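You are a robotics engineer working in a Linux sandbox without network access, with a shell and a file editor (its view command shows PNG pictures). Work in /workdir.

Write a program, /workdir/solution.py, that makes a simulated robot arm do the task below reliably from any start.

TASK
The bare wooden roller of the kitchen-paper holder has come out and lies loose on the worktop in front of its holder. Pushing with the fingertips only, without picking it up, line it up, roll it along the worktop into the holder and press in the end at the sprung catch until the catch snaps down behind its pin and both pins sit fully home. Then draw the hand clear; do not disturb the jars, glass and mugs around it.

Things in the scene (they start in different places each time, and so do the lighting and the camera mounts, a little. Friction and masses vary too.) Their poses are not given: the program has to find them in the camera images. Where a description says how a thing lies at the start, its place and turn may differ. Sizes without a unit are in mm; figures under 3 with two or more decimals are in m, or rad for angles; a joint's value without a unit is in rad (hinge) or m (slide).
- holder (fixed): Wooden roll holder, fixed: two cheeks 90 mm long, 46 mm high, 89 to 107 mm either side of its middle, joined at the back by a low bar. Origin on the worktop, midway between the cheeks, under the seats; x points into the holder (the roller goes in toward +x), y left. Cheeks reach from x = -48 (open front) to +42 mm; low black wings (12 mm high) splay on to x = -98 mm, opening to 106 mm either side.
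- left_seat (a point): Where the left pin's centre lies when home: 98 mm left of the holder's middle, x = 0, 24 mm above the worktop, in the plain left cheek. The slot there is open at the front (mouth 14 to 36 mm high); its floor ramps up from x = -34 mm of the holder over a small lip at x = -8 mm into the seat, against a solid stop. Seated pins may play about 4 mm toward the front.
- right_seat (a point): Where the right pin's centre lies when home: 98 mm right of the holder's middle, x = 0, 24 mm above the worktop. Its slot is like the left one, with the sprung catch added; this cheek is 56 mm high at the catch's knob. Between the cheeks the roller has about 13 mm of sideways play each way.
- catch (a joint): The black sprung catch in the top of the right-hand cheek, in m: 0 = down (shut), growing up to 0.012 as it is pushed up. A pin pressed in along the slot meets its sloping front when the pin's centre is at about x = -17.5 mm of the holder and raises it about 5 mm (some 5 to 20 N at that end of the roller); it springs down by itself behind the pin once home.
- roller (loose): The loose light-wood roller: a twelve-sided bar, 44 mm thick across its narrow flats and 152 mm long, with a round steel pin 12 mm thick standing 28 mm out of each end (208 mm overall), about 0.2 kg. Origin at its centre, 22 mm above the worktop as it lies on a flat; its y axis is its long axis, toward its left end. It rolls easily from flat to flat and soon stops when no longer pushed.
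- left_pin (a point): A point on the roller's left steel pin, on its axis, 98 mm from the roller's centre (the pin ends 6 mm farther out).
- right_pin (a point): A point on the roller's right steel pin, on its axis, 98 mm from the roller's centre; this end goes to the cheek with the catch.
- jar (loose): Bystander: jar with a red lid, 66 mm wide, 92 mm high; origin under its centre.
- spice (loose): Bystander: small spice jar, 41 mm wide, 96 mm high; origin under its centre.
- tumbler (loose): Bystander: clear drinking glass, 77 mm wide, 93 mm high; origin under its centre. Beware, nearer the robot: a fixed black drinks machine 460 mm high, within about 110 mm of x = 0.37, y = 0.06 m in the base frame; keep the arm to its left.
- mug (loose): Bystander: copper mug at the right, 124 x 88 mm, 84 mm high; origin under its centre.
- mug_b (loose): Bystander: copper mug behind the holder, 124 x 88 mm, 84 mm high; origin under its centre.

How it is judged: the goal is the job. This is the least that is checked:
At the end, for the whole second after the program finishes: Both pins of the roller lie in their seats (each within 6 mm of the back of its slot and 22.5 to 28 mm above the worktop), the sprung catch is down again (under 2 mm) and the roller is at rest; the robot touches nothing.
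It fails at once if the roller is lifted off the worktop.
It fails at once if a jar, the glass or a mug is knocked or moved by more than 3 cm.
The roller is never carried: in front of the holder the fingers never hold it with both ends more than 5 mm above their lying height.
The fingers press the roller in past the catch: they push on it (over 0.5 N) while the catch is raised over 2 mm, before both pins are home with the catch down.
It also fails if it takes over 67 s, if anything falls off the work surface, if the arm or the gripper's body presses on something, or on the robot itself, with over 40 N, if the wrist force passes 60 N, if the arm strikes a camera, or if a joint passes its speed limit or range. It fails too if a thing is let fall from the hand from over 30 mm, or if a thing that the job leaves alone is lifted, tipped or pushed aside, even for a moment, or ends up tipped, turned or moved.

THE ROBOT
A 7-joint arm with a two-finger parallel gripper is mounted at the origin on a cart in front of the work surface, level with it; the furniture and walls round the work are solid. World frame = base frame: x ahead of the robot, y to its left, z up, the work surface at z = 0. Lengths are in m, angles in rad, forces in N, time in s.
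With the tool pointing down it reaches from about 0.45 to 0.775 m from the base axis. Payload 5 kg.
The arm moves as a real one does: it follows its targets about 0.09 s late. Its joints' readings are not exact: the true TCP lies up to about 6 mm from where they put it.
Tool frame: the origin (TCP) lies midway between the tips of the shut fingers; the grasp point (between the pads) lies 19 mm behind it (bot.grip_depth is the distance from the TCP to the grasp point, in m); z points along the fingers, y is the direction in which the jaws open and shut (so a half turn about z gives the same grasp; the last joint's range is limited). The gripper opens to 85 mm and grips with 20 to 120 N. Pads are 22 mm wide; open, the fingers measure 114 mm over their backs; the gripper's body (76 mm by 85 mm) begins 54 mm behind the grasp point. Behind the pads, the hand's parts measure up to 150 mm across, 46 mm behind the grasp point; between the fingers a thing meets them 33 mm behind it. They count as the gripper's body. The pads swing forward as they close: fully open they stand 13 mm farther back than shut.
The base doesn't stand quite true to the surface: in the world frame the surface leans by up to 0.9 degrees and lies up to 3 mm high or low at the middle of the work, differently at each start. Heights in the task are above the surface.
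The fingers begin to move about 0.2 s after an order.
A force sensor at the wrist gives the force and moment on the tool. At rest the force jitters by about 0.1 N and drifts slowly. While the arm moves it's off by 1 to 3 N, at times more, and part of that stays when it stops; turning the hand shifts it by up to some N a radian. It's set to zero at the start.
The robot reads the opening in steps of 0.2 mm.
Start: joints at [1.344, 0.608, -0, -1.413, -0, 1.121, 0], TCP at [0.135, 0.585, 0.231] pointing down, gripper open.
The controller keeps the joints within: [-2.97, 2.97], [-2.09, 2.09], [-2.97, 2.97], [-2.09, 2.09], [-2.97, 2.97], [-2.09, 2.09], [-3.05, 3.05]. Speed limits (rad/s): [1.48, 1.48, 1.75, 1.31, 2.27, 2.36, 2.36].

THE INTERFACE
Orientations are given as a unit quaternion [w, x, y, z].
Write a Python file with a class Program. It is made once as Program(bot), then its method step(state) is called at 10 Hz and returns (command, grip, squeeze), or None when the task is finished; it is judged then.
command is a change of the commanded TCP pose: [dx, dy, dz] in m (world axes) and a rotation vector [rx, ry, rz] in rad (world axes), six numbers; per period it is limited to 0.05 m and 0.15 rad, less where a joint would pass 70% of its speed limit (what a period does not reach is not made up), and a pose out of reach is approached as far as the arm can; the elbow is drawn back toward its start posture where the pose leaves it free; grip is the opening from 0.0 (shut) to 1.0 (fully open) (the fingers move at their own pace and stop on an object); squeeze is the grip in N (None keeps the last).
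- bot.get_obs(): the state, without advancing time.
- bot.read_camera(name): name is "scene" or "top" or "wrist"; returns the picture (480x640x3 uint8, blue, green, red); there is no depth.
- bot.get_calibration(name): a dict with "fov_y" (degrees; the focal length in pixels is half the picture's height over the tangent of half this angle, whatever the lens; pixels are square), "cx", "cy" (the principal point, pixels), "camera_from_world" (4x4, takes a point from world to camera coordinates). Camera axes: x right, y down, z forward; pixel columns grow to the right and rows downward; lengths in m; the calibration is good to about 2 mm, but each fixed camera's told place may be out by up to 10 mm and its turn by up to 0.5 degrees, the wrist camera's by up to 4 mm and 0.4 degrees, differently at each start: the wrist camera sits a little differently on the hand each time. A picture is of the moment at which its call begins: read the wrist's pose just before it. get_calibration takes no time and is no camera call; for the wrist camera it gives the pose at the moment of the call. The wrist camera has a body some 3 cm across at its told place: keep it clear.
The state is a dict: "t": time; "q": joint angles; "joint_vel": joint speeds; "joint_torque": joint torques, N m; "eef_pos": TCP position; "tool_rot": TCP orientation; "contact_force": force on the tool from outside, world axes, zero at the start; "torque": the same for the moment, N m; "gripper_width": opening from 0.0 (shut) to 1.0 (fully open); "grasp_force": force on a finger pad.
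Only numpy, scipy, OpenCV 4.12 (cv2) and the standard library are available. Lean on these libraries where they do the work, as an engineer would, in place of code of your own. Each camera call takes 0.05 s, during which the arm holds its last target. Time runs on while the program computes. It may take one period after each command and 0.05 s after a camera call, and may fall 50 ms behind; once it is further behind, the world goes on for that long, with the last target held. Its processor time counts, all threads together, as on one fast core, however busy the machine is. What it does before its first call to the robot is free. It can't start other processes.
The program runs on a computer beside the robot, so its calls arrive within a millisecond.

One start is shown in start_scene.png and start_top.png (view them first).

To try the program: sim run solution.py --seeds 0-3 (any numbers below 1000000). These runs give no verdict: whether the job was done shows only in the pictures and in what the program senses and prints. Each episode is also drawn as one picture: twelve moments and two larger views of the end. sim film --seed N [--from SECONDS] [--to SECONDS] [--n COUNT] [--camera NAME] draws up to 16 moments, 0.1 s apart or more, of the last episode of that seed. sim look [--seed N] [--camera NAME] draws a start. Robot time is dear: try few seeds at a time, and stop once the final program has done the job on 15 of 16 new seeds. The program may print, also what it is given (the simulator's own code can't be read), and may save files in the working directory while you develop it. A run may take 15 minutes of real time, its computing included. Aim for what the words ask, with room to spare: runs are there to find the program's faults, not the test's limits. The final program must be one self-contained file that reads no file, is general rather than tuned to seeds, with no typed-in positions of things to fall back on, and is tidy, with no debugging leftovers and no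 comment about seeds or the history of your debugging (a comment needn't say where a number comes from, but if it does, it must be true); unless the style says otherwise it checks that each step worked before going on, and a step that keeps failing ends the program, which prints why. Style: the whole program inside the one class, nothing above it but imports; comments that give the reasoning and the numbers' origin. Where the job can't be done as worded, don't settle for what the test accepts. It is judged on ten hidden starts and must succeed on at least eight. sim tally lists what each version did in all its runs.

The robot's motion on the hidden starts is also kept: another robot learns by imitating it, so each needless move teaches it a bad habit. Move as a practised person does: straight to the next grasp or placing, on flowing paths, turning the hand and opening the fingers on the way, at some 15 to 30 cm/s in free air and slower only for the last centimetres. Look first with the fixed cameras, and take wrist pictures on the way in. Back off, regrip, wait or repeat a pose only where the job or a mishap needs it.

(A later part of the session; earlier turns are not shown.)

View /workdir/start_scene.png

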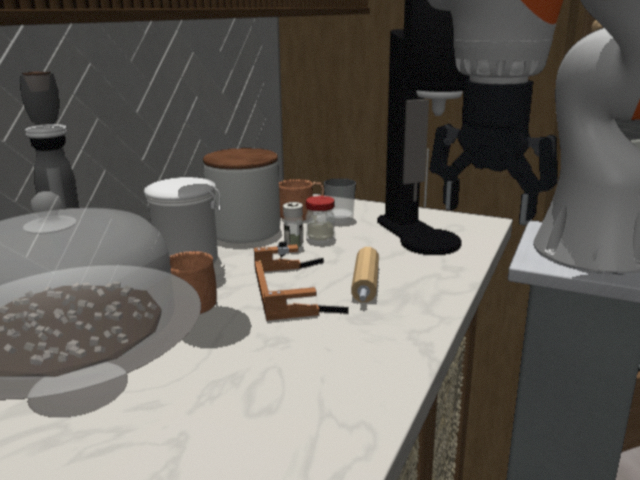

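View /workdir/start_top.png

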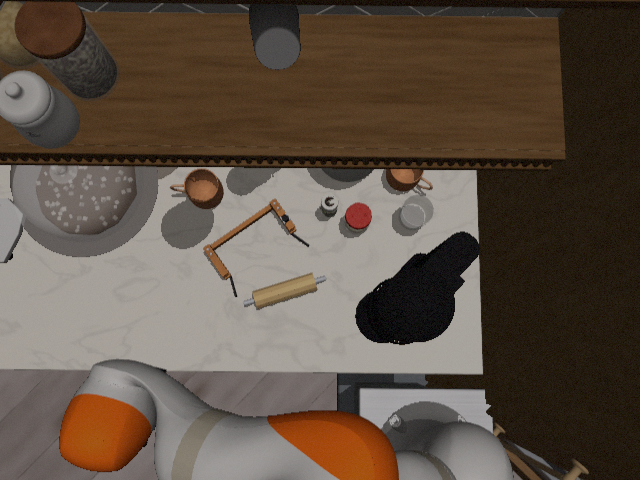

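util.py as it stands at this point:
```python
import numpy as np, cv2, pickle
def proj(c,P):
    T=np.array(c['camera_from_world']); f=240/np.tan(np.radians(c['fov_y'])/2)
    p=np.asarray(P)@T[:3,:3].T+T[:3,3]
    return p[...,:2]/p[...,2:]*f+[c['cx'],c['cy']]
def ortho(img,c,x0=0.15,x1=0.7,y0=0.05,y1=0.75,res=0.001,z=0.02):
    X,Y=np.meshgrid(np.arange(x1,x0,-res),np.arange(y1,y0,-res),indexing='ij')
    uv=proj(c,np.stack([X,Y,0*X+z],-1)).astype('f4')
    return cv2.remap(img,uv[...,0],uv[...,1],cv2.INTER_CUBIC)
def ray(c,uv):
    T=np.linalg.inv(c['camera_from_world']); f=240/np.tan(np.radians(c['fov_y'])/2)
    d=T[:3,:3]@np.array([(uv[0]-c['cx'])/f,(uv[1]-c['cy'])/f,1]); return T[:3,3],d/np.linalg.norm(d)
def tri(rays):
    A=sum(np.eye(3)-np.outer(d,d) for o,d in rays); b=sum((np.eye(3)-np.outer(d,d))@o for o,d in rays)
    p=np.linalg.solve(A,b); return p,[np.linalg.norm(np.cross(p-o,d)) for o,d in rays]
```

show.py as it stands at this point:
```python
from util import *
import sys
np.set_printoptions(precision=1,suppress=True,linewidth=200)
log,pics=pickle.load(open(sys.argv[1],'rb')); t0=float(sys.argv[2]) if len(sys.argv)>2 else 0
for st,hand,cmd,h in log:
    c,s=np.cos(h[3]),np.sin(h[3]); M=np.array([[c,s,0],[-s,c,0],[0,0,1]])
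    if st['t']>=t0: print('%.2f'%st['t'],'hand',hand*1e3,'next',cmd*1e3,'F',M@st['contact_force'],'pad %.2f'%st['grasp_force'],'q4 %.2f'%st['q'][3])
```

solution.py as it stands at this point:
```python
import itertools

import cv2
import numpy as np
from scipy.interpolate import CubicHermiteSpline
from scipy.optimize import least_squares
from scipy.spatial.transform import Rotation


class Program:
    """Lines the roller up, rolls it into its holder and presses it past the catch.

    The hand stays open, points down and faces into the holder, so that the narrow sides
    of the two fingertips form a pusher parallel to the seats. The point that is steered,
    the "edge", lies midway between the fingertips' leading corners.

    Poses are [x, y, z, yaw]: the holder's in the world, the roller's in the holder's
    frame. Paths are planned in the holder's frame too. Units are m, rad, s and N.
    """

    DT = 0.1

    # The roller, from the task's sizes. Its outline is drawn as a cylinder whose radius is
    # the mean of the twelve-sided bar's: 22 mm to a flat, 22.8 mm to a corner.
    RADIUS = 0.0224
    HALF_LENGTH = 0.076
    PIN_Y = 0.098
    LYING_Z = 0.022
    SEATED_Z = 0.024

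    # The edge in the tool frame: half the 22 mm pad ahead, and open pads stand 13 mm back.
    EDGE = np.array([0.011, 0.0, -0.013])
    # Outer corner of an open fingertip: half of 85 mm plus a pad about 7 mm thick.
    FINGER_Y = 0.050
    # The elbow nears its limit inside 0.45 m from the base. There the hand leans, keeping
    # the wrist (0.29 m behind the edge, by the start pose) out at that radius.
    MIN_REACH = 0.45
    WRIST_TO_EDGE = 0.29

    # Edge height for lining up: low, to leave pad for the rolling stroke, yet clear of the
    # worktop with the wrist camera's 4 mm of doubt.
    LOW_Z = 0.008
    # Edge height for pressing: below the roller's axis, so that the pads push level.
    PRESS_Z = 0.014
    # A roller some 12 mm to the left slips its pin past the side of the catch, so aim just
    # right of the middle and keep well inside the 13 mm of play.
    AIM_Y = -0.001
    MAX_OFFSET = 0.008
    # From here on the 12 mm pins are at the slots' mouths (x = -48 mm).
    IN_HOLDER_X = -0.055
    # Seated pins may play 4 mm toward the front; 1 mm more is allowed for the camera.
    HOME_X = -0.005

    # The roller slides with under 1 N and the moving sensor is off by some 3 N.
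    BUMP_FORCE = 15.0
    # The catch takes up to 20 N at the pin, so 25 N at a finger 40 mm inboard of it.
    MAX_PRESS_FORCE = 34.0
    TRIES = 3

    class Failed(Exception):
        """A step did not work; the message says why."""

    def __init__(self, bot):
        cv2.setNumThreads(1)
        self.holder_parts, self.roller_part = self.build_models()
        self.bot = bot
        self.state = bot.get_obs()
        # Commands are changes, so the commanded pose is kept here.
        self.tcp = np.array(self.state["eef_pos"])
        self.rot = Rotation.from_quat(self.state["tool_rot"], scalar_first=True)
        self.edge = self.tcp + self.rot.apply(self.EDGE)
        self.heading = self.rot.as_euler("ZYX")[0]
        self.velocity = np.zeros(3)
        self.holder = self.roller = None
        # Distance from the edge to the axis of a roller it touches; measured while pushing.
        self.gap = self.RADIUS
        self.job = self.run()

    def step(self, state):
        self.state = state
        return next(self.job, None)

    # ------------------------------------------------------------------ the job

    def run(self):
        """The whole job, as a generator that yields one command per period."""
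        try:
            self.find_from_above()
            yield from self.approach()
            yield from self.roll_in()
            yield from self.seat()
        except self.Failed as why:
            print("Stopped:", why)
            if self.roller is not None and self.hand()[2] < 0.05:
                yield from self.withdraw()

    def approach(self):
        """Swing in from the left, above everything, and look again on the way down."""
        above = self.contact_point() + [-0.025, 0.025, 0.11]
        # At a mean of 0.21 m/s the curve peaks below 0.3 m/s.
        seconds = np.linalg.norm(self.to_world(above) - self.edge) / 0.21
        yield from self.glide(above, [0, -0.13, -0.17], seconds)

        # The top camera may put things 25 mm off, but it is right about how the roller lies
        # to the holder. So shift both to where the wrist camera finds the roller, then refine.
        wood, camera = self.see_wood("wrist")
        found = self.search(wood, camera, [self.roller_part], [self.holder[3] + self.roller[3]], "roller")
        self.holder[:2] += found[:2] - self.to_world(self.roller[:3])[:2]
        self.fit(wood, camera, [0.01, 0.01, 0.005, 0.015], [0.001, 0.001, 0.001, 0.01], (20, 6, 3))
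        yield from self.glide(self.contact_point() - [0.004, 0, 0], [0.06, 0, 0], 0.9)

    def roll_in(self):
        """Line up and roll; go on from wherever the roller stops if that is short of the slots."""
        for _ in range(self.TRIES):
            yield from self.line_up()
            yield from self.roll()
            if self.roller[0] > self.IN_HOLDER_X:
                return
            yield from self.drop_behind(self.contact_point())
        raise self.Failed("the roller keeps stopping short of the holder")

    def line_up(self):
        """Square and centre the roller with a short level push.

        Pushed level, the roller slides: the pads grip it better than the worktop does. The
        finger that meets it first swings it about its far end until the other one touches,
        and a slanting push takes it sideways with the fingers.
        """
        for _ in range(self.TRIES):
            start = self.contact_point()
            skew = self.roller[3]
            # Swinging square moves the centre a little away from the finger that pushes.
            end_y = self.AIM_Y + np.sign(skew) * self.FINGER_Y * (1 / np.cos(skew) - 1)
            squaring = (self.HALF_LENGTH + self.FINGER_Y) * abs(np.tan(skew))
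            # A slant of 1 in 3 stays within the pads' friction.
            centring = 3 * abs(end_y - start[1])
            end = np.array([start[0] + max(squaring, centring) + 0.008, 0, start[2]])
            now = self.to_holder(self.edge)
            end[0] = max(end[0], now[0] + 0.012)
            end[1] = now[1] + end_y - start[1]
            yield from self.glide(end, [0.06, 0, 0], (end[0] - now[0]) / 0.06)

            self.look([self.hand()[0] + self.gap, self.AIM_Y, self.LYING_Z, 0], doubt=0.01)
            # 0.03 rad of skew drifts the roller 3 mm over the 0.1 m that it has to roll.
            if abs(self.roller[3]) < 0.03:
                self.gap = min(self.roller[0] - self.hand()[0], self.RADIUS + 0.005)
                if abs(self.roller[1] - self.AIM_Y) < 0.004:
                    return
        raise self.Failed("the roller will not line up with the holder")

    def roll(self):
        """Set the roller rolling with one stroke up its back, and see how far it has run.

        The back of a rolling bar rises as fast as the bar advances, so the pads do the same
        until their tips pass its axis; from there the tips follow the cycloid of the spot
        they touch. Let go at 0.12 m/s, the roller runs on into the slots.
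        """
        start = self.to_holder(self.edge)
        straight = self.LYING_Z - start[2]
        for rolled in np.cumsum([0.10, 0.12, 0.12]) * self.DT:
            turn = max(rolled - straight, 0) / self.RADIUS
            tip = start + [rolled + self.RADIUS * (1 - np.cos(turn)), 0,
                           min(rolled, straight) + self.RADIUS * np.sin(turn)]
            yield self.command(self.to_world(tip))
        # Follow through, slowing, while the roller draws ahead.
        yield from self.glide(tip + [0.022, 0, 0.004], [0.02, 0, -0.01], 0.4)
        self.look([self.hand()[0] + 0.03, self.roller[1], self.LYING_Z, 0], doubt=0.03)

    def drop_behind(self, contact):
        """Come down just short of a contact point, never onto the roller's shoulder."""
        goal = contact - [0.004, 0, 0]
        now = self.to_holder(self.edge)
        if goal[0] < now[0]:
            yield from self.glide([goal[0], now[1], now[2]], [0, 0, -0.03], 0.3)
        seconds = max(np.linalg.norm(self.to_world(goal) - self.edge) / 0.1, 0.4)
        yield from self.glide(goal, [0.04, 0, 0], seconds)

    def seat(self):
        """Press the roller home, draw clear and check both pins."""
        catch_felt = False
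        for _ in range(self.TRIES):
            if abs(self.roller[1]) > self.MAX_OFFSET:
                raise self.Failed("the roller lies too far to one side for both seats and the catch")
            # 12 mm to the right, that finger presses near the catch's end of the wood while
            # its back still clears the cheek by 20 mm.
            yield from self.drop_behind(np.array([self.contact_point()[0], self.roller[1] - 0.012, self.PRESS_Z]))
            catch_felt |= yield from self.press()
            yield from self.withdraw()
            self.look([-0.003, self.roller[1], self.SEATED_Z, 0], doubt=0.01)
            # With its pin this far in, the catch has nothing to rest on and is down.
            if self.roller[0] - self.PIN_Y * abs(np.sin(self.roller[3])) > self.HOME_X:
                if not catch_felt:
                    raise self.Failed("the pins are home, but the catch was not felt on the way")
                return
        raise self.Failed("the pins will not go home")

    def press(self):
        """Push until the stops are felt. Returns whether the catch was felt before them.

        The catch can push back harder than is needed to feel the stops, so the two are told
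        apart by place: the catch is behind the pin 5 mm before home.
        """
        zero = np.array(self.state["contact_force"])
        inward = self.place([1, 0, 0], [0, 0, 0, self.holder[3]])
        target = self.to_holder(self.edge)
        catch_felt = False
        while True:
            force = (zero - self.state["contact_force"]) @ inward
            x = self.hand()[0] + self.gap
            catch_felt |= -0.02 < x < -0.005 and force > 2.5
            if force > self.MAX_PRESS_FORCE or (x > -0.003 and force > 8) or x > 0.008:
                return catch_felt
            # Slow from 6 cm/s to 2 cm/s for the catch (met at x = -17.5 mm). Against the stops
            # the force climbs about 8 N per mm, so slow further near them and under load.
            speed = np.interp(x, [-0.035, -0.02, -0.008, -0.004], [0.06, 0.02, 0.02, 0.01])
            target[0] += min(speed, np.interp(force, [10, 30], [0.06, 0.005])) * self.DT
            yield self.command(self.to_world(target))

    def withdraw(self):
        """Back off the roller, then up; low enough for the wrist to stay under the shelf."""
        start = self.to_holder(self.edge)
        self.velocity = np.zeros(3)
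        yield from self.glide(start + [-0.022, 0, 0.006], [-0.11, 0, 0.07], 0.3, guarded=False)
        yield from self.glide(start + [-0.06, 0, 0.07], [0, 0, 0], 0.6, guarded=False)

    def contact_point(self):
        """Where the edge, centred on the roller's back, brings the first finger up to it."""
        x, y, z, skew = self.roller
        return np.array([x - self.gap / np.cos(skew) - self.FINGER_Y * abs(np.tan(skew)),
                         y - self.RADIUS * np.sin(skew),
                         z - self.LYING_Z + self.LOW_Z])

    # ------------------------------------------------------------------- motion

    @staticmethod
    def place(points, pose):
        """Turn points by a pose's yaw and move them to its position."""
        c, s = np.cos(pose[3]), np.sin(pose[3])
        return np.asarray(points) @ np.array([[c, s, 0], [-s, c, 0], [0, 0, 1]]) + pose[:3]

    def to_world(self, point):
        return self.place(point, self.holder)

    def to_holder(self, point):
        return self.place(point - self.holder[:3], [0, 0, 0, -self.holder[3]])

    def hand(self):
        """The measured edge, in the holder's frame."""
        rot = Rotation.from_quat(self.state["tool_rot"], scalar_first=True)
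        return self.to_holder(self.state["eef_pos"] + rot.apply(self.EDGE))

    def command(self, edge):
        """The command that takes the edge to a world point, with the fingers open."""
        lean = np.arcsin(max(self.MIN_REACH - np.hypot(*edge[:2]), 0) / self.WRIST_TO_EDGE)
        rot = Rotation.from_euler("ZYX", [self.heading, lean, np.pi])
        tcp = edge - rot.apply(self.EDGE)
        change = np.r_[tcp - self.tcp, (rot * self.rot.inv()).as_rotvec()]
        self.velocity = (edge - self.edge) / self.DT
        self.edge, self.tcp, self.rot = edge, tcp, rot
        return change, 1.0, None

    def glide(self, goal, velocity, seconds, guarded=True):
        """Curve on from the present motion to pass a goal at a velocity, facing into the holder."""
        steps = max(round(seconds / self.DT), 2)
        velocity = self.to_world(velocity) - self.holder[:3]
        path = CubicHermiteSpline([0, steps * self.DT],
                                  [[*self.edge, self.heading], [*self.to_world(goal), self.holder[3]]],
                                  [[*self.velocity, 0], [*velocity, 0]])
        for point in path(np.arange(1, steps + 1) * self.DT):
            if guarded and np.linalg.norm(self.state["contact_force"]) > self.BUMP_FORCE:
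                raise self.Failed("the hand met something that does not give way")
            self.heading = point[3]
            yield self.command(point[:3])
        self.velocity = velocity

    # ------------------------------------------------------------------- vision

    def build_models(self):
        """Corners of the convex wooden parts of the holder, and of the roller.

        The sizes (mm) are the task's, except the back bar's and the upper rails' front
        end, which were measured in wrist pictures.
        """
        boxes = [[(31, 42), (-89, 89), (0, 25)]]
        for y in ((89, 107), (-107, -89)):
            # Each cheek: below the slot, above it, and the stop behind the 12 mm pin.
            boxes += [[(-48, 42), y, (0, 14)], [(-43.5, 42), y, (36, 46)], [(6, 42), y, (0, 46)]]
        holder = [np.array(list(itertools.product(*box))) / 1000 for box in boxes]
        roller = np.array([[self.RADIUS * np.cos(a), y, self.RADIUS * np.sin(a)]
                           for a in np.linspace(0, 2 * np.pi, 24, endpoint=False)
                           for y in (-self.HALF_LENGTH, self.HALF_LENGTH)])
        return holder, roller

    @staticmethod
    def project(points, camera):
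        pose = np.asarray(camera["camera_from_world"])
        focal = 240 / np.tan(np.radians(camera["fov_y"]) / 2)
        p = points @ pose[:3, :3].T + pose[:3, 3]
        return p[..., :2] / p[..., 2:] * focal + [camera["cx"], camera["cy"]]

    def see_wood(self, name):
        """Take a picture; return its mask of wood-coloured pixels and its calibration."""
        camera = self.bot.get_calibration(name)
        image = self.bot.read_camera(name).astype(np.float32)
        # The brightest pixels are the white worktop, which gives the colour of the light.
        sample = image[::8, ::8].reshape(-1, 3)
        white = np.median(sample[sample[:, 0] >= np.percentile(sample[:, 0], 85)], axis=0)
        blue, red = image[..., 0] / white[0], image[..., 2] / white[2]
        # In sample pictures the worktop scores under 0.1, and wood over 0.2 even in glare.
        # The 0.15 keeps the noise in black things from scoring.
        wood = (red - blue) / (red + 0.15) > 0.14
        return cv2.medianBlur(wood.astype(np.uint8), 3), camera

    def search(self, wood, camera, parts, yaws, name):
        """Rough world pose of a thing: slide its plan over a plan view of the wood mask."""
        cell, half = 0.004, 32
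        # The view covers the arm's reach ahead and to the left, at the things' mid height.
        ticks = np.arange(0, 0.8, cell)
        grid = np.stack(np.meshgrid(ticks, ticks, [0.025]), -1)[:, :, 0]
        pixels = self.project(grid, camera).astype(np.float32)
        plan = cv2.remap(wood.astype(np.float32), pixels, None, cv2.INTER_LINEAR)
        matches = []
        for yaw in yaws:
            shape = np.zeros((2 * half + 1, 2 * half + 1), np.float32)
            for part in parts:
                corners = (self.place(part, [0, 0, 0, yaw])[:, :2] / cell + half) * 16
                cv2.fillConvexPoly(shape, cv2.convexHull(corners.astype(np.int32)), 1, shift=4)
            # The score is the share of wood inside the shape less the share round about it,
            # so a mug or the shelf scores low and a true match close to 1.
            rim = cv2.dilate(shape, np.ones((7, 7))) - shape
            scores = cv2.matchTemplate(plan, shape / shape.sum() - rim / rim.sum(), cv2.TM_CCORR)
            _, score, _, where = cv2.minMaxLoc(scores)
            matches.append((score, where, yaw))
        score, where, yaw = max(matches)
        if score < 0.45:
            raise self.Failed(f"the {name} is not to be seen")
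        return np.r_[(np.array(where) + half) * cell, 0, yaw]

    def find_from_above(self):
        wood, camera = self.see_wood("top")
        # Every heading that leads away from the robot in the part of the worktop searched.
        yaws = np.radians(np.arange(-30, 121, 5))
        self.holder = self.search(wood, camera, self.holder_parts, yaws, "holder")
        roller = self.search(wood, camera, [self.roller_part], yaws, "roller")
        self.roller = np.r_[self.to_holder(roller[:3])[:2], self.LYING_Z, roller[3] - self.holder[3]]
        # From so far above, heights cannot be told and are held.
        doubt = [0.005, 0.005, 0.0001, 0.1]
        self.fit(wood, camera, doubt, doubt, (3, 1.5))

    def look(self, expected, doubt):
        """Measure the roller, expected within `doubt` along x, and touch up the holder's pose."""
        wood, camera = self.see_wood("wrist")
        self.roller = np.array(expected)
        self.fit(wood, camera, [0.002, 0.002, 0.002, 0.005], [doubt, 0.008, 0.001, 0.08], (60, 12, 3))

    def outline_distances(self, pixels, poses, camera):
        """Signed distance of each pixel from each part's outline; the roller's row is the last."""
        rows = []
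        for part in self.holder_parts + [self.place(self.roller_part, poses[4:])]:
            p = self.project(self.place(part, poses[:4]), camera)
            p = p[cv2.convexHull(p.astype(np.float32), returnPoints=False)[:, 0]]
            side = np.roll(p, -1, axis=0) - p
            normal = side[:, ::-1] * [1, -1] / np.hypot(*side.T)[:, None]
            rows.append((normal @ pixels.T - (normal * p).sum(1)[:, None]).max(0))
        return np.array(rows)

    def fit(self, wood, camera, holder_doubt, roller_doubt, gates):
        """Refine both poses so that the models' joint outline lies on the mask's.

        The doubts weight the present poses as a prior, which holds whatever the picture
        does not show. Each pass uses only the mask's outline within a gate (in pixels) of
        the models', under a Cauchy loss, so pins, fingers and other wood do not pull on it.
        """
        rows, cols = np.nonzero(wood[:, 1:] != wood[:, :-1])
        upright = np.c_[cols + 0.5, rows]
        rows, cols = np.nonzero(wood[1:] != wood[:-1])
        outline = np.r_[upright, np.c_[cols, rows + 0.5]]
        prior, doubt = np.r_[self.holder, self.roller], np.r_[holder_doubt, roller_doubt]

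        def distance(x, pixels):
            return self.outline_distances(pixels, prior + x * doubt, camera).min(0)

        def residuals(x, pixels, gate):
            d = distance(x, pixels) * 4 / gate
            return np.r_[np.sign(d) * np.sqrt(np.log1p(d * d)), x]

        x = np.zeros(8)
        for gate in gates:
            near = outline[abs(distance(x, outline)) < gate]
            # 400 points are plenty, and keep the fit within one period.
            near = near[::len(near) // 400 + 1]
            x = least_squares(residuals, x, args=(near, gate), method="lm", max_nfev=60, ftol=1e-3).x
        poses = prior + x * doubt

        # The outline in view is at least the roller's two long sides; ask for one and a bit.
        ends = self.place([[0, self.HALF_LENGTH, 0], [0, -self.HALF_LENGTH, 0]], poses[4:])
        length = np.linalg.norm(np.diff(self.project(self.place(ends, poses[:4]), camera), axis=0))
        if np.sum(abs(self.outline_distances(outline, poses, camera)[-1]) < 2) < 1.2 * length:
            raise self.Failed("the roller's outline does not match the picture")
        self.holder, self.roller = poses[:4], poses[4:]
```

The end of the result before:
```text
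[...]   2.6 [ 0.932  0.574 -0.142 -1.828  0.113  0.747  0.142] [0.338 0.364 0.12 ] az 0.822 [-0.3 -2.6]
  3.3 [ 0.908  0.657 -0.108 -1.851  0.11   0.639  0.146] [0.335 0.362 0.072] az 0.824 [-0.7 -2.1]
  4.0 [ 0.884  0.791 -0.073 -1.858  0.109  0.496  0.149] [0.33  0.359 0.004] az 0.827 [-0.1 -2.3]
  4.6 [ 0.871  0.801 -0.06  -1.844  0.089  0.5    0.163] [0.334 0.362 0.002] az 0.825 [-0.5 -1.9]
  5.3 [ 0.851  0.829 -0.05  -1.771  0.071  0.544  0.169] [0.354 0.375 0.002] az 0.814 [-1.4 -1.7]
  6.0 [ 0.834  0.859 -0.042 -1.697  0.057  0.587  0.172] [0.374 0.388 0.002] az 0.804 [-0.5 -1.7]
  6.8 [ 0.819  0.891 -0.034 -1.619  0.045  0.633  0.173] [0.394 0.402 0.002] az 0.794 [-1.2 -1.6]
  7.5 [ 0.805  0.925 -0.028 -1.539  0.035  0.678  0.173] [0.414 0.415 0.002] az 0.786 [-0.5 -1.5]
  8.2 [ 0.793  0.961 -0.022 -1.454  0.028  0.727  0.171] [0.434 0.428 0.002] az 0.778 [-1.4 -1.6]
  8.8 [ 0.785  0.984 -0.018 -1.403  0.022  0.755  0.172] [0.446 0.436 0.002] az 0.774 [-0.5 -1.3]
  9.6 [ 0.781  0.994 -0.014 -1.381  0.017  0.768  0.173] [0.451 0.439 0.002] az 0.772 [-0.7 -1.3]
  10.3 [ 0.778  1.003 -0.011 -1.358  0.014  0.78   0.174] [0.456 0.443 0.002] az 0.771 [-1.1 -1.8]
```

```bash
cd /workdir; python3 - <<'E'
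s=open('solution.py').read()
def rep(a,b):
    global s
    assert s.count(a)==1,a
    s=s.replace(a,b)
def between(a,b,new):
    global s
    i=s.index(a); j=s.index(b,i); s=s[:i]+new+s[j:]
between('    The hand stays open,','    Poses are','''    The hand points down and faces into the holder with its fingers part open, so that the
    narrow sides of the two fingertips form a pusher parallel to the seats. The point that
    is steered, the "edge", lies midway between the fingertips' leading corners, at the
    height of the lower one.

''')
between('    # The edge in the tool frame','    # Edge height for lining','''    # 51 mm open: wide enough to square the roller, narrow enough for the two tips to stay
    # nearly level when the hand is tipped sideways.
    OPENING = 0.6
    # The edge in the tool frame: half the 22 mm pad ahead. The pads swing on an arc, 13 mm
    # back when fully open and about 3 mm at this opening.
    EDGE = np.array([0.011, 0.0, -0.003])
    # Outer corner of a fingertip: half the opening plus a pad about 7 mm thick.
    FINGER_Y = 0.0325

    # The wrist lies 0.3 m behind the edge. It is kept 0.45 m or more from the base, where
    # the elbow nears its limit, and at a bearing of 41 degrees or more: the forearm meets
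    # the drinks machine at about 37 degrees, and 4 degrees are some 25 mm there.
    WRIST_TO_EDGE = 0.3
    MIN_REACH = 0.45
    MIN_BEARING = np.radians(41)

''')
rep('''    PRESS_Z = 0.014''','''    PRESS_Z = 0.010''')
rep('''    # Edge height for pressing: below the roller's axis, so that the pads push level.''','''    # Edge height for pressing: both tips below the roller's axis, so that they push level.''')
between('    # From here on the 12 mm','    # Seated pins may','''    # The stroke takes the hand 60 mm on, and the catch stops the roller at x = -17.5 mm:
    # from farther in than this the fingers would ride over it.
    LAST_STROKE_X = -0.085
''')
rep("so 25 N at a finger 40 mm inboard of it.","so 26 N at a finger 45 mm inboard of it.")
rep("        self.edge = self.tcp + self.rot.apply(self.EDGE)\n        self.heading = self.rot.as_euler(\"ZYX\")[0]\n",
    "        self.edge = self.tcp + self.edge_offset(self.rot)\n        self.attitude = np.array([self.rot.as_euler(\"ZYX\")[0], 0, 0])\n")
between('    def roll_in','    def line_up','''    def roll_in(self):
        """Line up and roll; again from wherever the roller stops, if that is well short."""
        for _ in range(self.TRIES):
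            yield from self.line_up()
            if self.roller[0] < self.LAST_STROKE_X:
                yield from self.roll()
            if self.roller[0] >= self.LAST_STROKE_X:
                return
            yield from self.drop_behind(self.contact_point())
        raise self.Failed("the roller keeps stopping short of the holder")

''')
between("            end = np.array([start[0] + max","            yield from self.glide(end, [0.06",'''            now = self.to_holder(self.edge)
            end = [max(start[0], now[0]) + max(squaring, centring) + 0.008, now[1] + end_y - start[1], start[2]]
''')
between("            # 0.03 rad of skew","        raise self.Failed(\"the roller will not line",'''            gap = self.roller[0] - self.hand()[0]
            # 0.03 rad of skew drifts the roller 3 mm over the 0.1 m that it has to roll. The
            # gap is the radius, give or take the camera's error and the hand's lean.
            if abs(self.roller[3]) < 0.03 and gap < self.RADIUS + 0.009:
                self.gap = gap
                if abs(self.roller[1] - self.AIM_Y) < 0.004:
                    return
''')
rep("Let go at 0.12 m/s, the roller runs on into the slots.","Let go at about 0.15 m/s, the roller runs on into the slots.")
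rep("np.cumsum([0.10, 0.12, 0.12])","np.cumsum([0.125, 0.175])")
rep("tip + [0.022, 0, 0.004], [0.02, 0, -0.01], 0.4)","tip + [0.028, 0, 0.003], [0.03, 0, -0.03], 0.4)")
rep("        self.look([self.hand()[0] + 0.03,","        # It may still be rolling: this is the least it will have covered.\n        self.look([self.hand()[0] + 0.035,")
rep('''            # 12 mm to the right, that finger presses near the catch's end of the wood while
            # its back still clears the cheek by 20 mm.
            yield from self.drop_behind(np.array([self.contact_point()[0], self.roller[1] - 0.012, self.PRESS_Z]))''',
'''            # Shifted 22 mm to the right, one finger presses in the catch's end while the other,
            # still left of the middle, holds the far pin to its stop.
            yield from self.drop_behind(np.array([self.contact_point()[0], self.roller[1] - 0.022, self.PRESS_Z]))''')
rep("yield from self.glide(start + [-0.06, 0, 0.07], [0, 0, 0]","yield from self.glide([start[0] - 0.06, start[1], 0.085], [0, 0, 0]")
between('    def hand(self)','    def glide','''    def edge_offset(self, rot):
        """From the TCP to the edge, in world axes."""
        return rot.apply(self.EDGE) - [0, 0, abs(rot.apply([0, self.FINGER_Y, 0])[2])]

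    def hand(self):
        """The measured edge, in the holder's frame."""
        rot = Rotation.from_quat(self.state["tool_rot"], scalar_first=True)
        return self.to_holder(self.state["eef_pos"] + self.edge_offset(rot))

    def attitude_at(self, edge):
        """Heading, forward lean and leftward tip of the hand; upright wherever the arm allows."""
        # Upright, the wrist stands over the middle of the pads.
        wrist = edge[:2] - self.place([self.EDGE[0], 0, 0], [0, 0, 0, self.holder[3]])[:2]
        reach, bearing = np.hypot(*wrist), np.arctan2(wrist[1], wrist[0])
        lacking = np.array([self.MIN_REACH - reach, reach * (self.MIN_BEARING - bearing)])
        return np.r_[self.holder[3], np.arcsin(np.clip(lacking / self.WRIST_TO_EDGE, 0, 0.3))]

    def command(self, edge):
        """The command that takes the edge to a world point, at the present attitude."""
        heading, lean, tip = self.attitude
        rot = Rotation.from_euler("ZYX", [heading, lean, np.pi - tip])
        tcp = edge - self.edge_offset(rot)
        change = np.r_[tcp - self.tcp, (rot * self.rot.inv()).as_rotvec()]
        self.velocity = (edge - self.edge) / self.DT
        self.edge, self.tcp, self.rot = edge, tcp, rot
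        return change, self.OPENING, None

''')
between('        """Curve on from','        for point in path','''        """Curve on from the present motion to pass a goal at a velocity, turning on the way."""
        steps = max(round(seconds / self.DT), 2)
        goal = self.to_world(goal)
        velocity = self.to_world(velocity) - self.holder[:3]
        path = CubicHermiteSpline([0, steps * self.DT],
                                  [[*self.edge, *self.attitude], [*goal, *self.attitude_at(goal)]],
                                  [[*self.velocity, 0, 0, 0], [*velocity, 0, 0, 0]])
''')
rep("self.heading = point[3]","self.attitude = point[3:]")
open('solution.py','w').write(s)
s=open('show.py').read()
s=s.replace("'q4 %.2f'%st['q'][3]","'q4 %.2f'%st['q'][3],'tq',st['joint_torque'][[0,2]],'w %.2f'%st['gripper_width']")
open('show.py','w').write(s)
E
cat solution.py devtail.py > dev.py; sim run dev.py --seeds 6-7;  python3 show.py data/r_478_371.pkl 1.4
```

```text
seed 6: ran (8.5 s)
  peaks (forces smoothed over 0.04 s; joint_speed as a share of its limit): {'wrist_N': 15.29, 'joint_speed': 0.48}
  printed:
    t 0.00 H [478.4 371.1   0.   37.5] R [-126.     2.    22.    -6.3] hand [-134.   385.5  234.3] gap 22.4 32 ms
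    t 1.85 H [478.3 371.6   8.8  37.1] R [-126.     2.    22.4   -6.4] hand [-176.9   39.5  121.5] gap 22.4 40 ms
    t 3.30 H [479.3 371.    8.9  37. ] R [-110.     1.6   23.7    0.4] hand [-132.     0.1    8.2] gap 22.4 48 ms
    t 3.95 H [478.1 371.5  10.4  36.8] R [-34.   -0.6  22.1  -0.1] hand [-64.4  -1.8  41.7] gap 22.0 52 ms
    t 7.10 H [477.5 371.7  10.2  36.8] R [ 0.5 -1.6 25.2  0.1] hand [-76.6 -23.   81.5] gap 22.0 44 ms
    /workdir/data/r_478_371.pkl end 7.1
seed 7: ran (8.55 s)
  peaks (forces smoothed over 0.04 s; joint_speed as a share of its limit): {'wrist_N': 12.24, 'joint_speed': 0.51}
  printed:
    t 0.00 H [512.4 470.3   0.   35.5] R [-148.5    6.2   22.    12.5] hand [-232.6  319.6  234.3] gap 22.4 24 ms
    t 1.55 H [507.5 467.5   5.6  35.2] R [-148.5    6.2   22.2   12.3] hand [-198.4   36.5  124.7] gap 22.4 32 ms
    t 3.10 H [511.  466.6   7.   35.3] R [-129.4    5.3   22.     5. ] hand [-153.8    3.1    6.9] gap 22.4 68 ms
    t 3.45 H [508.6 467.5   8.9  35. ] R [-110.5   -2.8   20.4    0.7] hand [-132.3   -3.1    5.8] gap 22.4 48 ms
    t 4.10 H [507.9 467.6   8.6  35.2] R [-32.6  -3.7  22.7   0.4] hand [-65.7  -4.4  41.8] gap 21.8 44 ms
    t 7.15 H [507.7 467.    8.4  35.2] R [ 0.2 -4.1 25.6  0. ] hand [-77.  -25.3  81.6] gap 21.8 56 ms
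    /workdir/data/r_512_470.pkl end 7.15
seed 6 drawn, picture: /workdir/pics/film_15_6.png
seed 7 drawn, picture: /workdir/pics/film_15_7.png
2 run
1.45 hand [-169.2  124.9  181.7] next [-173.9   82.9  162. ] F [ 1.4 -0.5  0.2] pad 0.00 q4 -1.88 tq [-1.9 -1.8] w 0.60
1.55 hand [-171.8  100.7  170.9] next [-175.6   62.2  148.9] F [ 0.6 -1.5  1.6] pad 0.00 q4 -1.91 tq [-0.5 -2.3] w 0.60
1.65 hand [-173.9   78.3  158.8] next [-176.7   44.3  134.2] F [-0.7 -0.1  0.5] pad 0.00 q4 -1.93 tq [-2.  -1.1] w 0.60
1.75 hand [-175.5   58.3  145.3] next [-177.1   29.5  118. ] F [-0.4 -0.2 -0.6] pad 0.00 q4 -1.95 tq [-0.7 -1.4] w 0.60
1.85 hand [-176.9   39.5  121.5] next [-177.3   16.8   92.3] F [-0.2 -0.6  0.9] pad 0.00 q4 -1.96 tq [ 0.1 -1.1] w 0.60
2.00 hand [-177.2   24.6  104.1] next [-176.8    9.2   75.9] F [0.3 0.5 1.5] pad 0.00 q4 -1.97 tq [-6.1 -3.7] w 0.60
2.10 hand [-176.9   15.3   88.5] next [-175.9    4.5   60.4] F [-0.2  0.   0.1] pad 0.00 q4 -1.98 tq [ 2.5 -2.2] w 0.60
2.20 hand [-176.4    8.3   72.3] next [-174.4    2.1   46.1] F [-0.2 -0.3 -1. ] pad 0.00 q4 -1.99 tq [ 3.  -2.4] w 0.60
2.30 hand [-175.4    4.1   57.2] next [-172.4    1.4   33.6] F [0.2 0.2 0.1] pad 0.00 q4 -2.00 tq [ 2.5 -2.9] w 0.60
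2.40 hand [-173.8    2.1   43.4] next [-169.7    1.9   23.2] F [ 0.2  0.  -1. ] pad 0.00 q4 -2.00 tq [ 2.1 -3.1] w 0.60
2.50 hand [-171.7    1.6   31.4] next [-166.1    3.    15.2] F [-0.1 -1.3  0.2] pad 0.00 q4 -2.00 tq [ 1.2 -3.4] w 0.60
2.60 hand [-168.8    2.2   21.5] next [-161.7    4.1   10.1] F [-0.5 -0.6  0.3] pad 0.00 q4 -2.00 tq [-1.1 -3.1] w 0.60
2.70 hand [-165.1    3.2   14.3] next [-156.2    4.5    8.4] F [-0.1  0.2 -0. ] pad 0.00 q4 -1.99 tq [-0.1 -4.3] w 0.60
2.80 hand [-160.4    4.2   10. ] next [-150.3    3.9    8.4] F [-0.7 -0.3 -0.6] pad 0.00 q4 -1.98 tq [-2.4 -4. ] w 0.60
2.90 hand [-154.9    4.3    8.5] next [-144.5    2.5    8.4] F [-0.6  0.1 -0.3] pad 0.00 q4 -1.97 tq [-1.1 -4.3] w 0.60
3.00 hand [-148.9    3.5    8.3] next [-138.7    0.8    8.4] F [-0.4 -0.1 -0. ] pad 0.23 q4 -1.96 tq [-0.2 -3.9] w 0.60
3.10 hand [-143.1    2.1    8.3] next [-132.9   -0.6    8.4] F [-0.   0.2  0.1] pad 0.14 q4 -1.95 tq [ 1.2 -4.8] w 0.60
3.20 hand [-137.4    0.5    8.3] next [-126.9   -1.2    8.4] F [0.3 0.1 0.4] pad 0.15 q4 -1.94 tq [-1.7 -3.7] w 0.60
3.30 hand [-132.     0.1    8.2] next [-114.8   -0.4   20.8] F [-1.  -0.5 -0. ] pad 0.21 q4 -1.93 tq [-1.1 -4.3] w 0.60
3.45 hand [-123.9   -0.4   12.1] next [-91.7  -0.4  36.9] F [-2.3 -0.  -0.9] pad 0.26 q4 -1.91 tq [-2.  -5.2] w 0.60
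3.55 hand [-108.7   -0.4   24.5] next [-74.9  -0.4  47. ] F [-2.  -1.  -1.7] pad 0.06 q4 -1.87 tq [-1.5 -5.1] w 0.60
3.65 hand [-88.   -0.4  38.6] next [-67.6  -0.4  47.9] F [ 0.1 -0.2  0.5] pad 0.00 q4 -1.81 tq [-0.4 -3.6] w 0.60
3.75 hand [-73.7  -0.4  46.4] next [-65.4  -0.4  44.1] F [ 0.7 -0.8  1.1] pad 0.00 q4 -1.76 tq [ 1.2 -3.9] w 0.60
3.85 hand [-67.4  -0.4  46.7] next [-63.7  -0.4  39.9] F [0.5 0.2 0. ] pad 0.00 q4 -1.74 tq [-0.4 -4.3] w 0.60
3.95 hand [-64.4  -1.8  41.7] next [-61.7  -5.   32.3] F [ 0.4 -0.1 -0.3] pad 0.00 q4 -1.73 tq [-1.8 -4.3] w 0.60
4.10 hand [-62.6  -2.8  36.6] next [-62.1 -12.2  22.7] F [-0.3 -0.2  0.6] pad 0.00 q4 -1.73 tq [ 0.3 -5.3] w 0.60
4.20 hand [-61.8  -7.1  29.8] next [-62.3 -19.3  13.9] F [ 1.  -0.1  0.6] pad 0.00 q4 -1.72 tq [ 2.5 -6.4] w 0.60
4.30 hand [-62.1 -13.9  20.7] next [-60.1 -22.6  10. ] F [0.1 0.4 0.5] pad 0.00 q4 -1.72 tq [ 0.1 -5.7] w 0.60
4.40 hand [-61.7 -19.7  13.4] next [-54.1 -22.6  10. ] F [ 0.3  0.  -0.7] pad 0.00 q4 -1.72 tq [-3.1 -4.5] w 0.60
4.50 hand [-58.6 -22.2  10.3] next [-48.1 -22.6  10. ] F [-0.7 -0.8 -0.6] pad 0.00 q4 -1.71 tq [-3.8 -4.6] w 0.60
4.60 hand [-52.8 -22.5  10. ] next [-43.3 -22.6  10. ] F [-0.9 -0.5  0.4] pad 0.00 q4 -1.69 tq [-1.  -5.5] w 0.60
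4.70 hand [-47.1 -22.6  10. ] next [-39.9 -22.6  10. ] F [-0.3 -0.2  0.1] pad 0.00 q4 -1.67 tq [-0.5 -5.6] w 0.60
4.80 hand [-42.7 -22.6  10. ] next [-37.7 -22.6  10. ] F [-0.3 -0.5  0.3] pad 0.36 q4 -1.66 tq [-0.4 -5.6] w 0.60
4.90 hand [-39.6 -22.6  10. ] next [-35.7 -22.6  10. ] F [-0.7  0.2  0.1] pad 0.45 q4 -1.65 tq [-0.4 -5.6] w 0.60
5.00 hand [-37.4 -22.6  10. ] next [-33.7 -22.6  10. ] F [-3.3  0.7  0.9] pad 1.47 q4 -1.64 tq [-0.8 -5.9] w 0.60
5.10 hand [-35.6 -22.5   9.9] next [-31.7 -22.6  10. ] F [-2.   0.7  0.1] pad 0.82 q4 -1.63 tq [-1.6 -6.4] w 0.60
5.20 hand [-33.6 -22.6   9.9] next [-29.7 -22.6  10. ] F [-6.8 -0.2  1.9] pad 3.28 q4 -1.63 tq [-0.4 -5.3] w 0.60
5.30 hand [-32.  -22.7   9.8] next [-27.7 -22.6  10. ] F [-7.7 -0.8  1.8] pad 3.66 q4 -1.62 tq [ 0.1 -4.8] w 0.60
5.40 hand [-29.9 -22.7   9.8] next [-25.8 -22.6  10. ] F [-5.9 -1.   1.5] pad 2.86 q4 -1.61 tq [ 0.1 -4.7] w 0.60
5.50 hand [-27.7 -22.7   9.9] next [-24.3 -22.6  10. ] F [-3.5 -1.1  1.3] pad 1.75 q4 -1.61 tq [-0.1 -4.7] w 0.60
5.60 hand [-25.6 -22.6  10. ] next [-23.3 -22.6  10. ] F [-0.3 -0.3  0.1] pad 0.00 q4 -1.60 tq [-0.6 -5.2] w 0.60
5.70 hand [-24.1 -22.6  10. ] next [-22.3 -22.6  10. ] F [0.  0.  0.1] pad 0.00 q4 -1.59 tq [-0.6 -5.1] w 0.60
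5.80 hand [-23.1 -22.6  10. ] next [-21.3 -22.6  10. ] F [-0.5 -0.2 -0.1] pad 0.00 q4 -1.59 tq [-0.6 -5. ] w 0.60
5.90 hand [-22.1 -22.6  10. ] next [-20.3 -22.6  10. ] F [ 0.  -0.2 -0.2] pad 0.00 q4 -1.59 tq [-0.6 -5. ] w 0.60
6.00 hand [-21.1 -22.6  10. ] next [-19.3 -22.6  10. ] F [-0.5 -0.1  0.1] pad 0.29 q4 -1.58 tq [-0.6 -4.9] w 0.60
6.10 hand [-20.5 -22.6   9.9] next [-18.3 -22.6  10. ] F [-7.   0.7  1.7] pad 3.51 q4 -1.58 tq [-1.1 -5.6] w 0.60
6.20 hand [-20.2 -22.6   9.7] next [-21.6 -22.6  10. ] F [-14.9   1.4   3.8] pad 7.45 q4 -1.58 tq [-1.5 -6.2] w 0.60
6.30 hand [-20.6 -22.6   9.6] next [-29.7 -22.6  11.3] F [-5.6  0.6  0.8] pad 2.93 q4 -1.58 tq [-0.1 -5.6] w 0.60
6.40 hand [-24.  -22.6  10.4] next [-40.3 -22.6  16. ] F [ 0.1  0.2 -0.2] pad 0.00 q4 -1.59 tq [ 1.1 -5. ] w 0.60
6.50 hand [-32.5 -22.6  12.7] next [-50.8 -22.6  26. ] F [ 0.2  0.1 -0.8] pad 0.00 q4 -1.62 tq [-0.3 -5. ] w 0.60
6.60 hand [-42.8 -22.6  18.8] next [-60.  -22.6  40.1] F [-0.4 -0.8 -1. ] pad 0.00 q4 -1.66 tq [-1.2 -4.9] w 0.60
6.70 hand [-52.9 -22.6  29.6] next [-67.6 -22.6  55.8] F [ 0.1 -0.  -1.3] pad 0.00 q4 -1.69 tq [-1.2 -4.7] w 0.60
6.80 hand [-61.6 -22.5  43.9] next [-73.4 -22.6  70.2] F [ 0.2 -0.3  0.3] pad 0.00 q4 -1.72 tq [-1.  -4.4] w 0.60
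6.90 hand [-68.7 -22.5  59.1] next [-77.  -22.6  80.9] F [-0.9 -0.8  0.3] pad 0.00 q4 -1.75 tq [-0.9 -4.1] w 0.60
7.00 hand [-73.9 -22.6  72.4] next [-78.3 -22.6  85. ] F [-1.1  0.2  0.8] pad 0.00 q4 -1.76 tq [-1.  -3.9] w 0.60
7.10 hand [-76.6 -23.   81.5] next [-78.  -23.   85.2] F [-0.6  0.   1.1] pad 0.00 q4 -1.77 tq [-0.7 -3.5] w 0.60
```

View /workdir/pics/film_15_6.png

```bash
cd /workdir; python3 show.py data/r_512_470.pkl 2.3 | head -24; sim film --seed 6 --from 3.2 --to 4.7 --n 16 --camera wrist; python3 -c "
from util import *
from scipy.spatial.transform import Rotation as Rot
# tip height at 0.6 against fully open, same mount
l,p=pickle.load(open('data/r_478_371.pkl','rb')); a=pickle.load(open('data/s6.pkl','rb'))['wrist']; c=a[1]; st=pickle.load(open('data/s6.pkl','rb'))['obs']
R=Rot.from_quat(st['tool_rot'],scalar_first=True)
for im in (a[0],p[-2][1]):
    m=im.max(2)[270:330,100:260]<45; print(np.nonzero(m.sum(1)>2)[0][0]+270, np.nonzero(m.any(0))[0][-1]+100)
print(proj(c,R.apply([[.011,-.0425,-.013],[.011,-.0255,-.003],[.011,-.0255,-.005]])+st['eef_pos']))
"
```

View /workdir/pics/part_2_6.png

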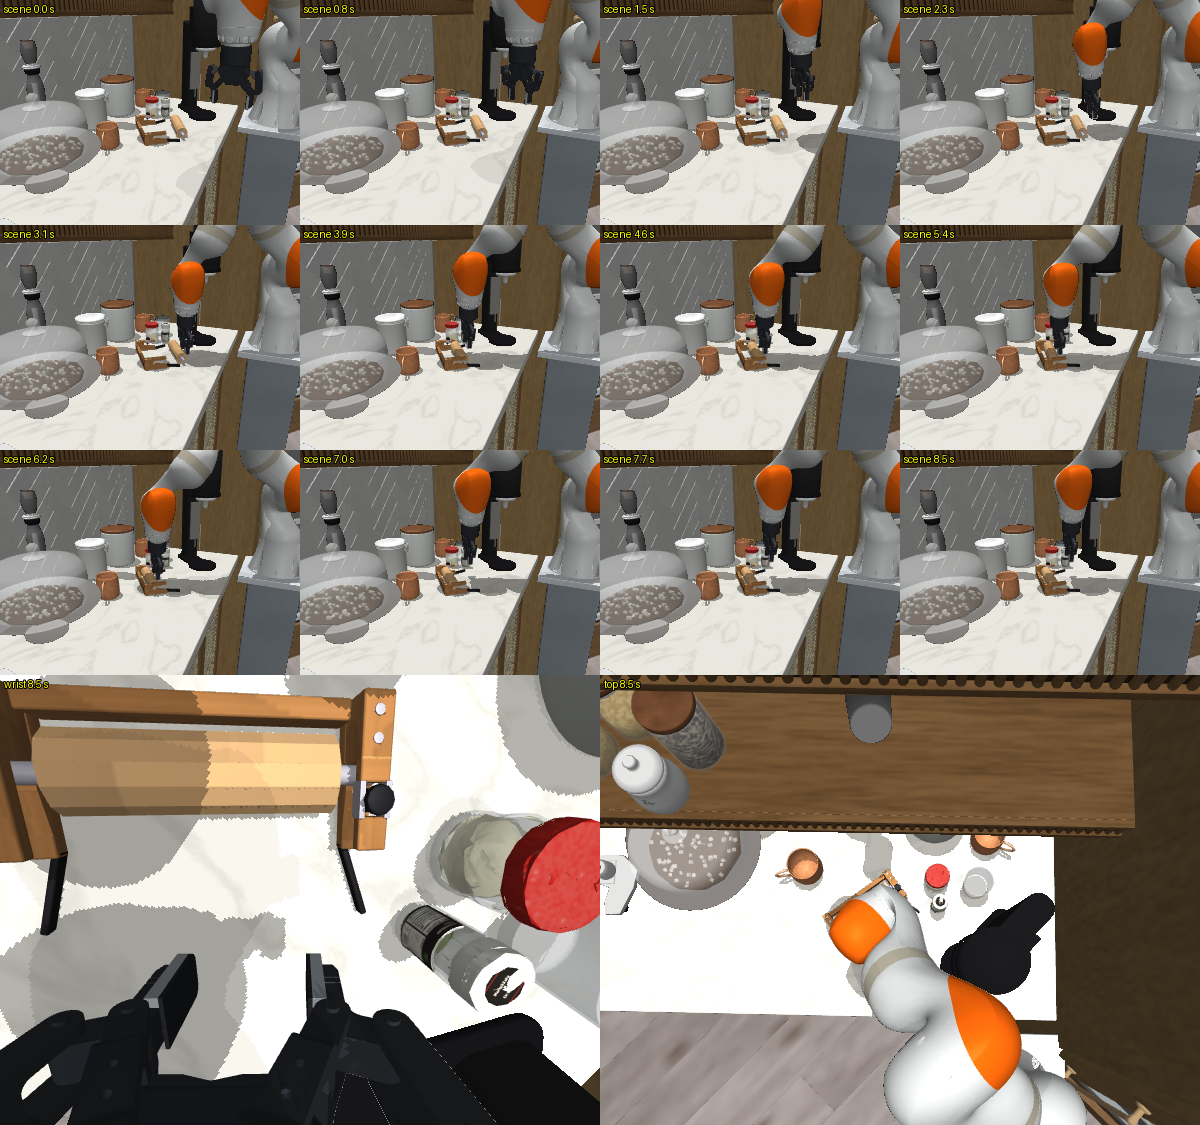

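```text
2.30 hand [-193.9   -1.    22.2] next [-187.8    0.9   10.1] F [-0.1 -0.4 -0.6] pad 0.00 q4 -1.87 tq [ 0.9 -2.8] w 0.60
2.40 hand [-190.8    0.    14.5] next [-182.5    1.4    8.2] F [-0.2  0.1 -0.2] pad 0.00 q4 -1.85 tq [-0.5 -2.6] w 0.60
2.50 hand [-186.6    0.9   10. ] next [-176.6    1.2    8.2] F [ 0.4 -0.3 -0.4] pad 0.00 q4 -1.84 tq [-0.8 -2.8] w 0.60
2.60 hand [-181.2    1.3    8.4] next [-170.6    1.     8.2] F [-0.6 -0.3 -0.2] pad 0.00 q4 -1.82 tq [-0.9 -2.7] w 0.60
2.70 hand [-175.2    1.2    8.2] next [-164.7    0.6    8.2] F [ 0.3 -0.4  0.8] pad 0.00 q4 -1.80 tq [-0.5 -2.4] w 0.60
2.80 hand [-169.3    0.9    8.2] next [-158.7    0.2    8.2] F [-0.9  0.2  0.5] pad 0.29 q4 -1.79 tq [-0.6 -2.6] w 0.60
2.90 hand [-163.4    0.5    8.2] next [-152.8   -0.1    8.2] F [-1.2  0.3  0.2] pad 0.32 q4 -1.77 tq [-0.5 -2.6] w 0.60
3.00 hand [-157.4    0.2    8.2] next [-146.8   -0.2    8.2] F [-1.1 -0.5  0.5] pad 0.31 q4 -1.75 tq [-0.4 -2.5] w 0.60
3.10 hand [-153.8    3.1    6.9] next [-142.4    1.8    7.2] F [-1.1 -0.2 -0.1] pad 0.33 q4 -1.73 tq [-0.3 -2.5] w 0.60
3.25 hand [-147.2    2.6    7. ] next [-135.1   -0.2    7.7] F [-2.1  0.   0. ] pad 0.34 q4 -1.71 tq [-2.8 -2.8] w 0.60
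3.35 hand [-140.7    1.3    7.3] next [-128.4   -1.3    8. ] F [-1.   0.1 -0.1] pad 0.25 q4 -1.69 tq [-1.8 -2.7] w 0.60
3.45 hand [-132.3   -3.1    5.8] next [-114.5   -4.1   18.6] F [-0.7 -0.3  0.6] pad 0.28 q4 -1.67 tq [ 0.4 -2.1] w 0.60
3.60 hand [-123.6   -4.1    9.9] next [-92.7  -4.1  35.2] F [-2.5  0.6 -1.9] pad 0.42 q4 -1.64 tq [-1.5 -2.7] w 0.60
3.70 hand [-108.7   -4.    22.5] next [-76.6  -4.1  45.6] F [-2.1 -0.8 -1.2] pad 0.20 q4 -1.59 tq [-2.  -2.8] w 0.60
3.80 hand [-89.2  -4.   37. ] next [-69.3  -4.1  46.5] F [ 0.8 -0.2  0.5] pad 0.00 q4 -1.53 tq [ 0.2 -1.8] w 0.60
3.90 hand [-75.4  -4.   45. ] next [-66.7  -4.1  42.5] F [ 0.4 -0.1  2.2] pad 0.00 q4 -1.48 tq [ 0.9 -1.5] w 0.60
4.00 hand [-68.9  -4.1  45.2] next [-64.7  -4.1  38.2] F [ 0.9 -0.4  0.8] pad 0.00 q4 -1.46 tq [ 0.3 -1.9] w 0.60
4.10 hand [-65.7  -4.4  41.8] next [-62.4  -7.7  32.3] F [-0.4 -0.2  0.1] pad 0.00 q4 -1.45 tq [-0.2 -2.1] w 0.60
4.25 hand [-63.6  -5.4  36.6] next [-61.9 -15.1  22.7] F [-0.5  0.1  0.4] pad 0.00 q4 -1.44 tq [-4.  -2.5] w 0.60
4.35 hand [-62.2  -9.7  29.8] next [-61.2 -22.4  13.9] F [0.  0.5 0.8] pad 0.00 q4 -1.44 tq [-4.3 -2.7] w 0.60
4.45 hand [-61.6 -16.7  20.7] next [-58.6 -25.7  10. ] F [ 0.8  0.1 -0.6] pad 0.00 q4 -1.44 tq [-0.9 -2. ] w 0.60
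4.55 hand [-60.5 -22.9  13.4] next [-52.6 -25.7  10. ] F [-0.2 -0.7 -0.4] pad 0.00 q4 -1.43 tq [ 2.9 -1.3] w 0.60
4.65 hand [-57.  -25.5  10.3] next [-46.6 -25.7  10. ] F [-0.6 -0.4 -0.8] pad 0.00 q4 -1.42 tq [ 2.5 -1.4] w 0.60
4.75 hand [-51.2 -25.7  10. ] next [-42.1 -25.7  10. ] F [-0.2 -0.1 -0.1] pad 0.00 q4 -1.40 tq [-0.2 -1.9] w 0.60
picture: /workdir/pics/part_2_6.png
274 259
297 206
[[151.87614899 297.21961259]
 [201.15806072 286.3927641 ]
 [199.72090806 288.45091333]]
```

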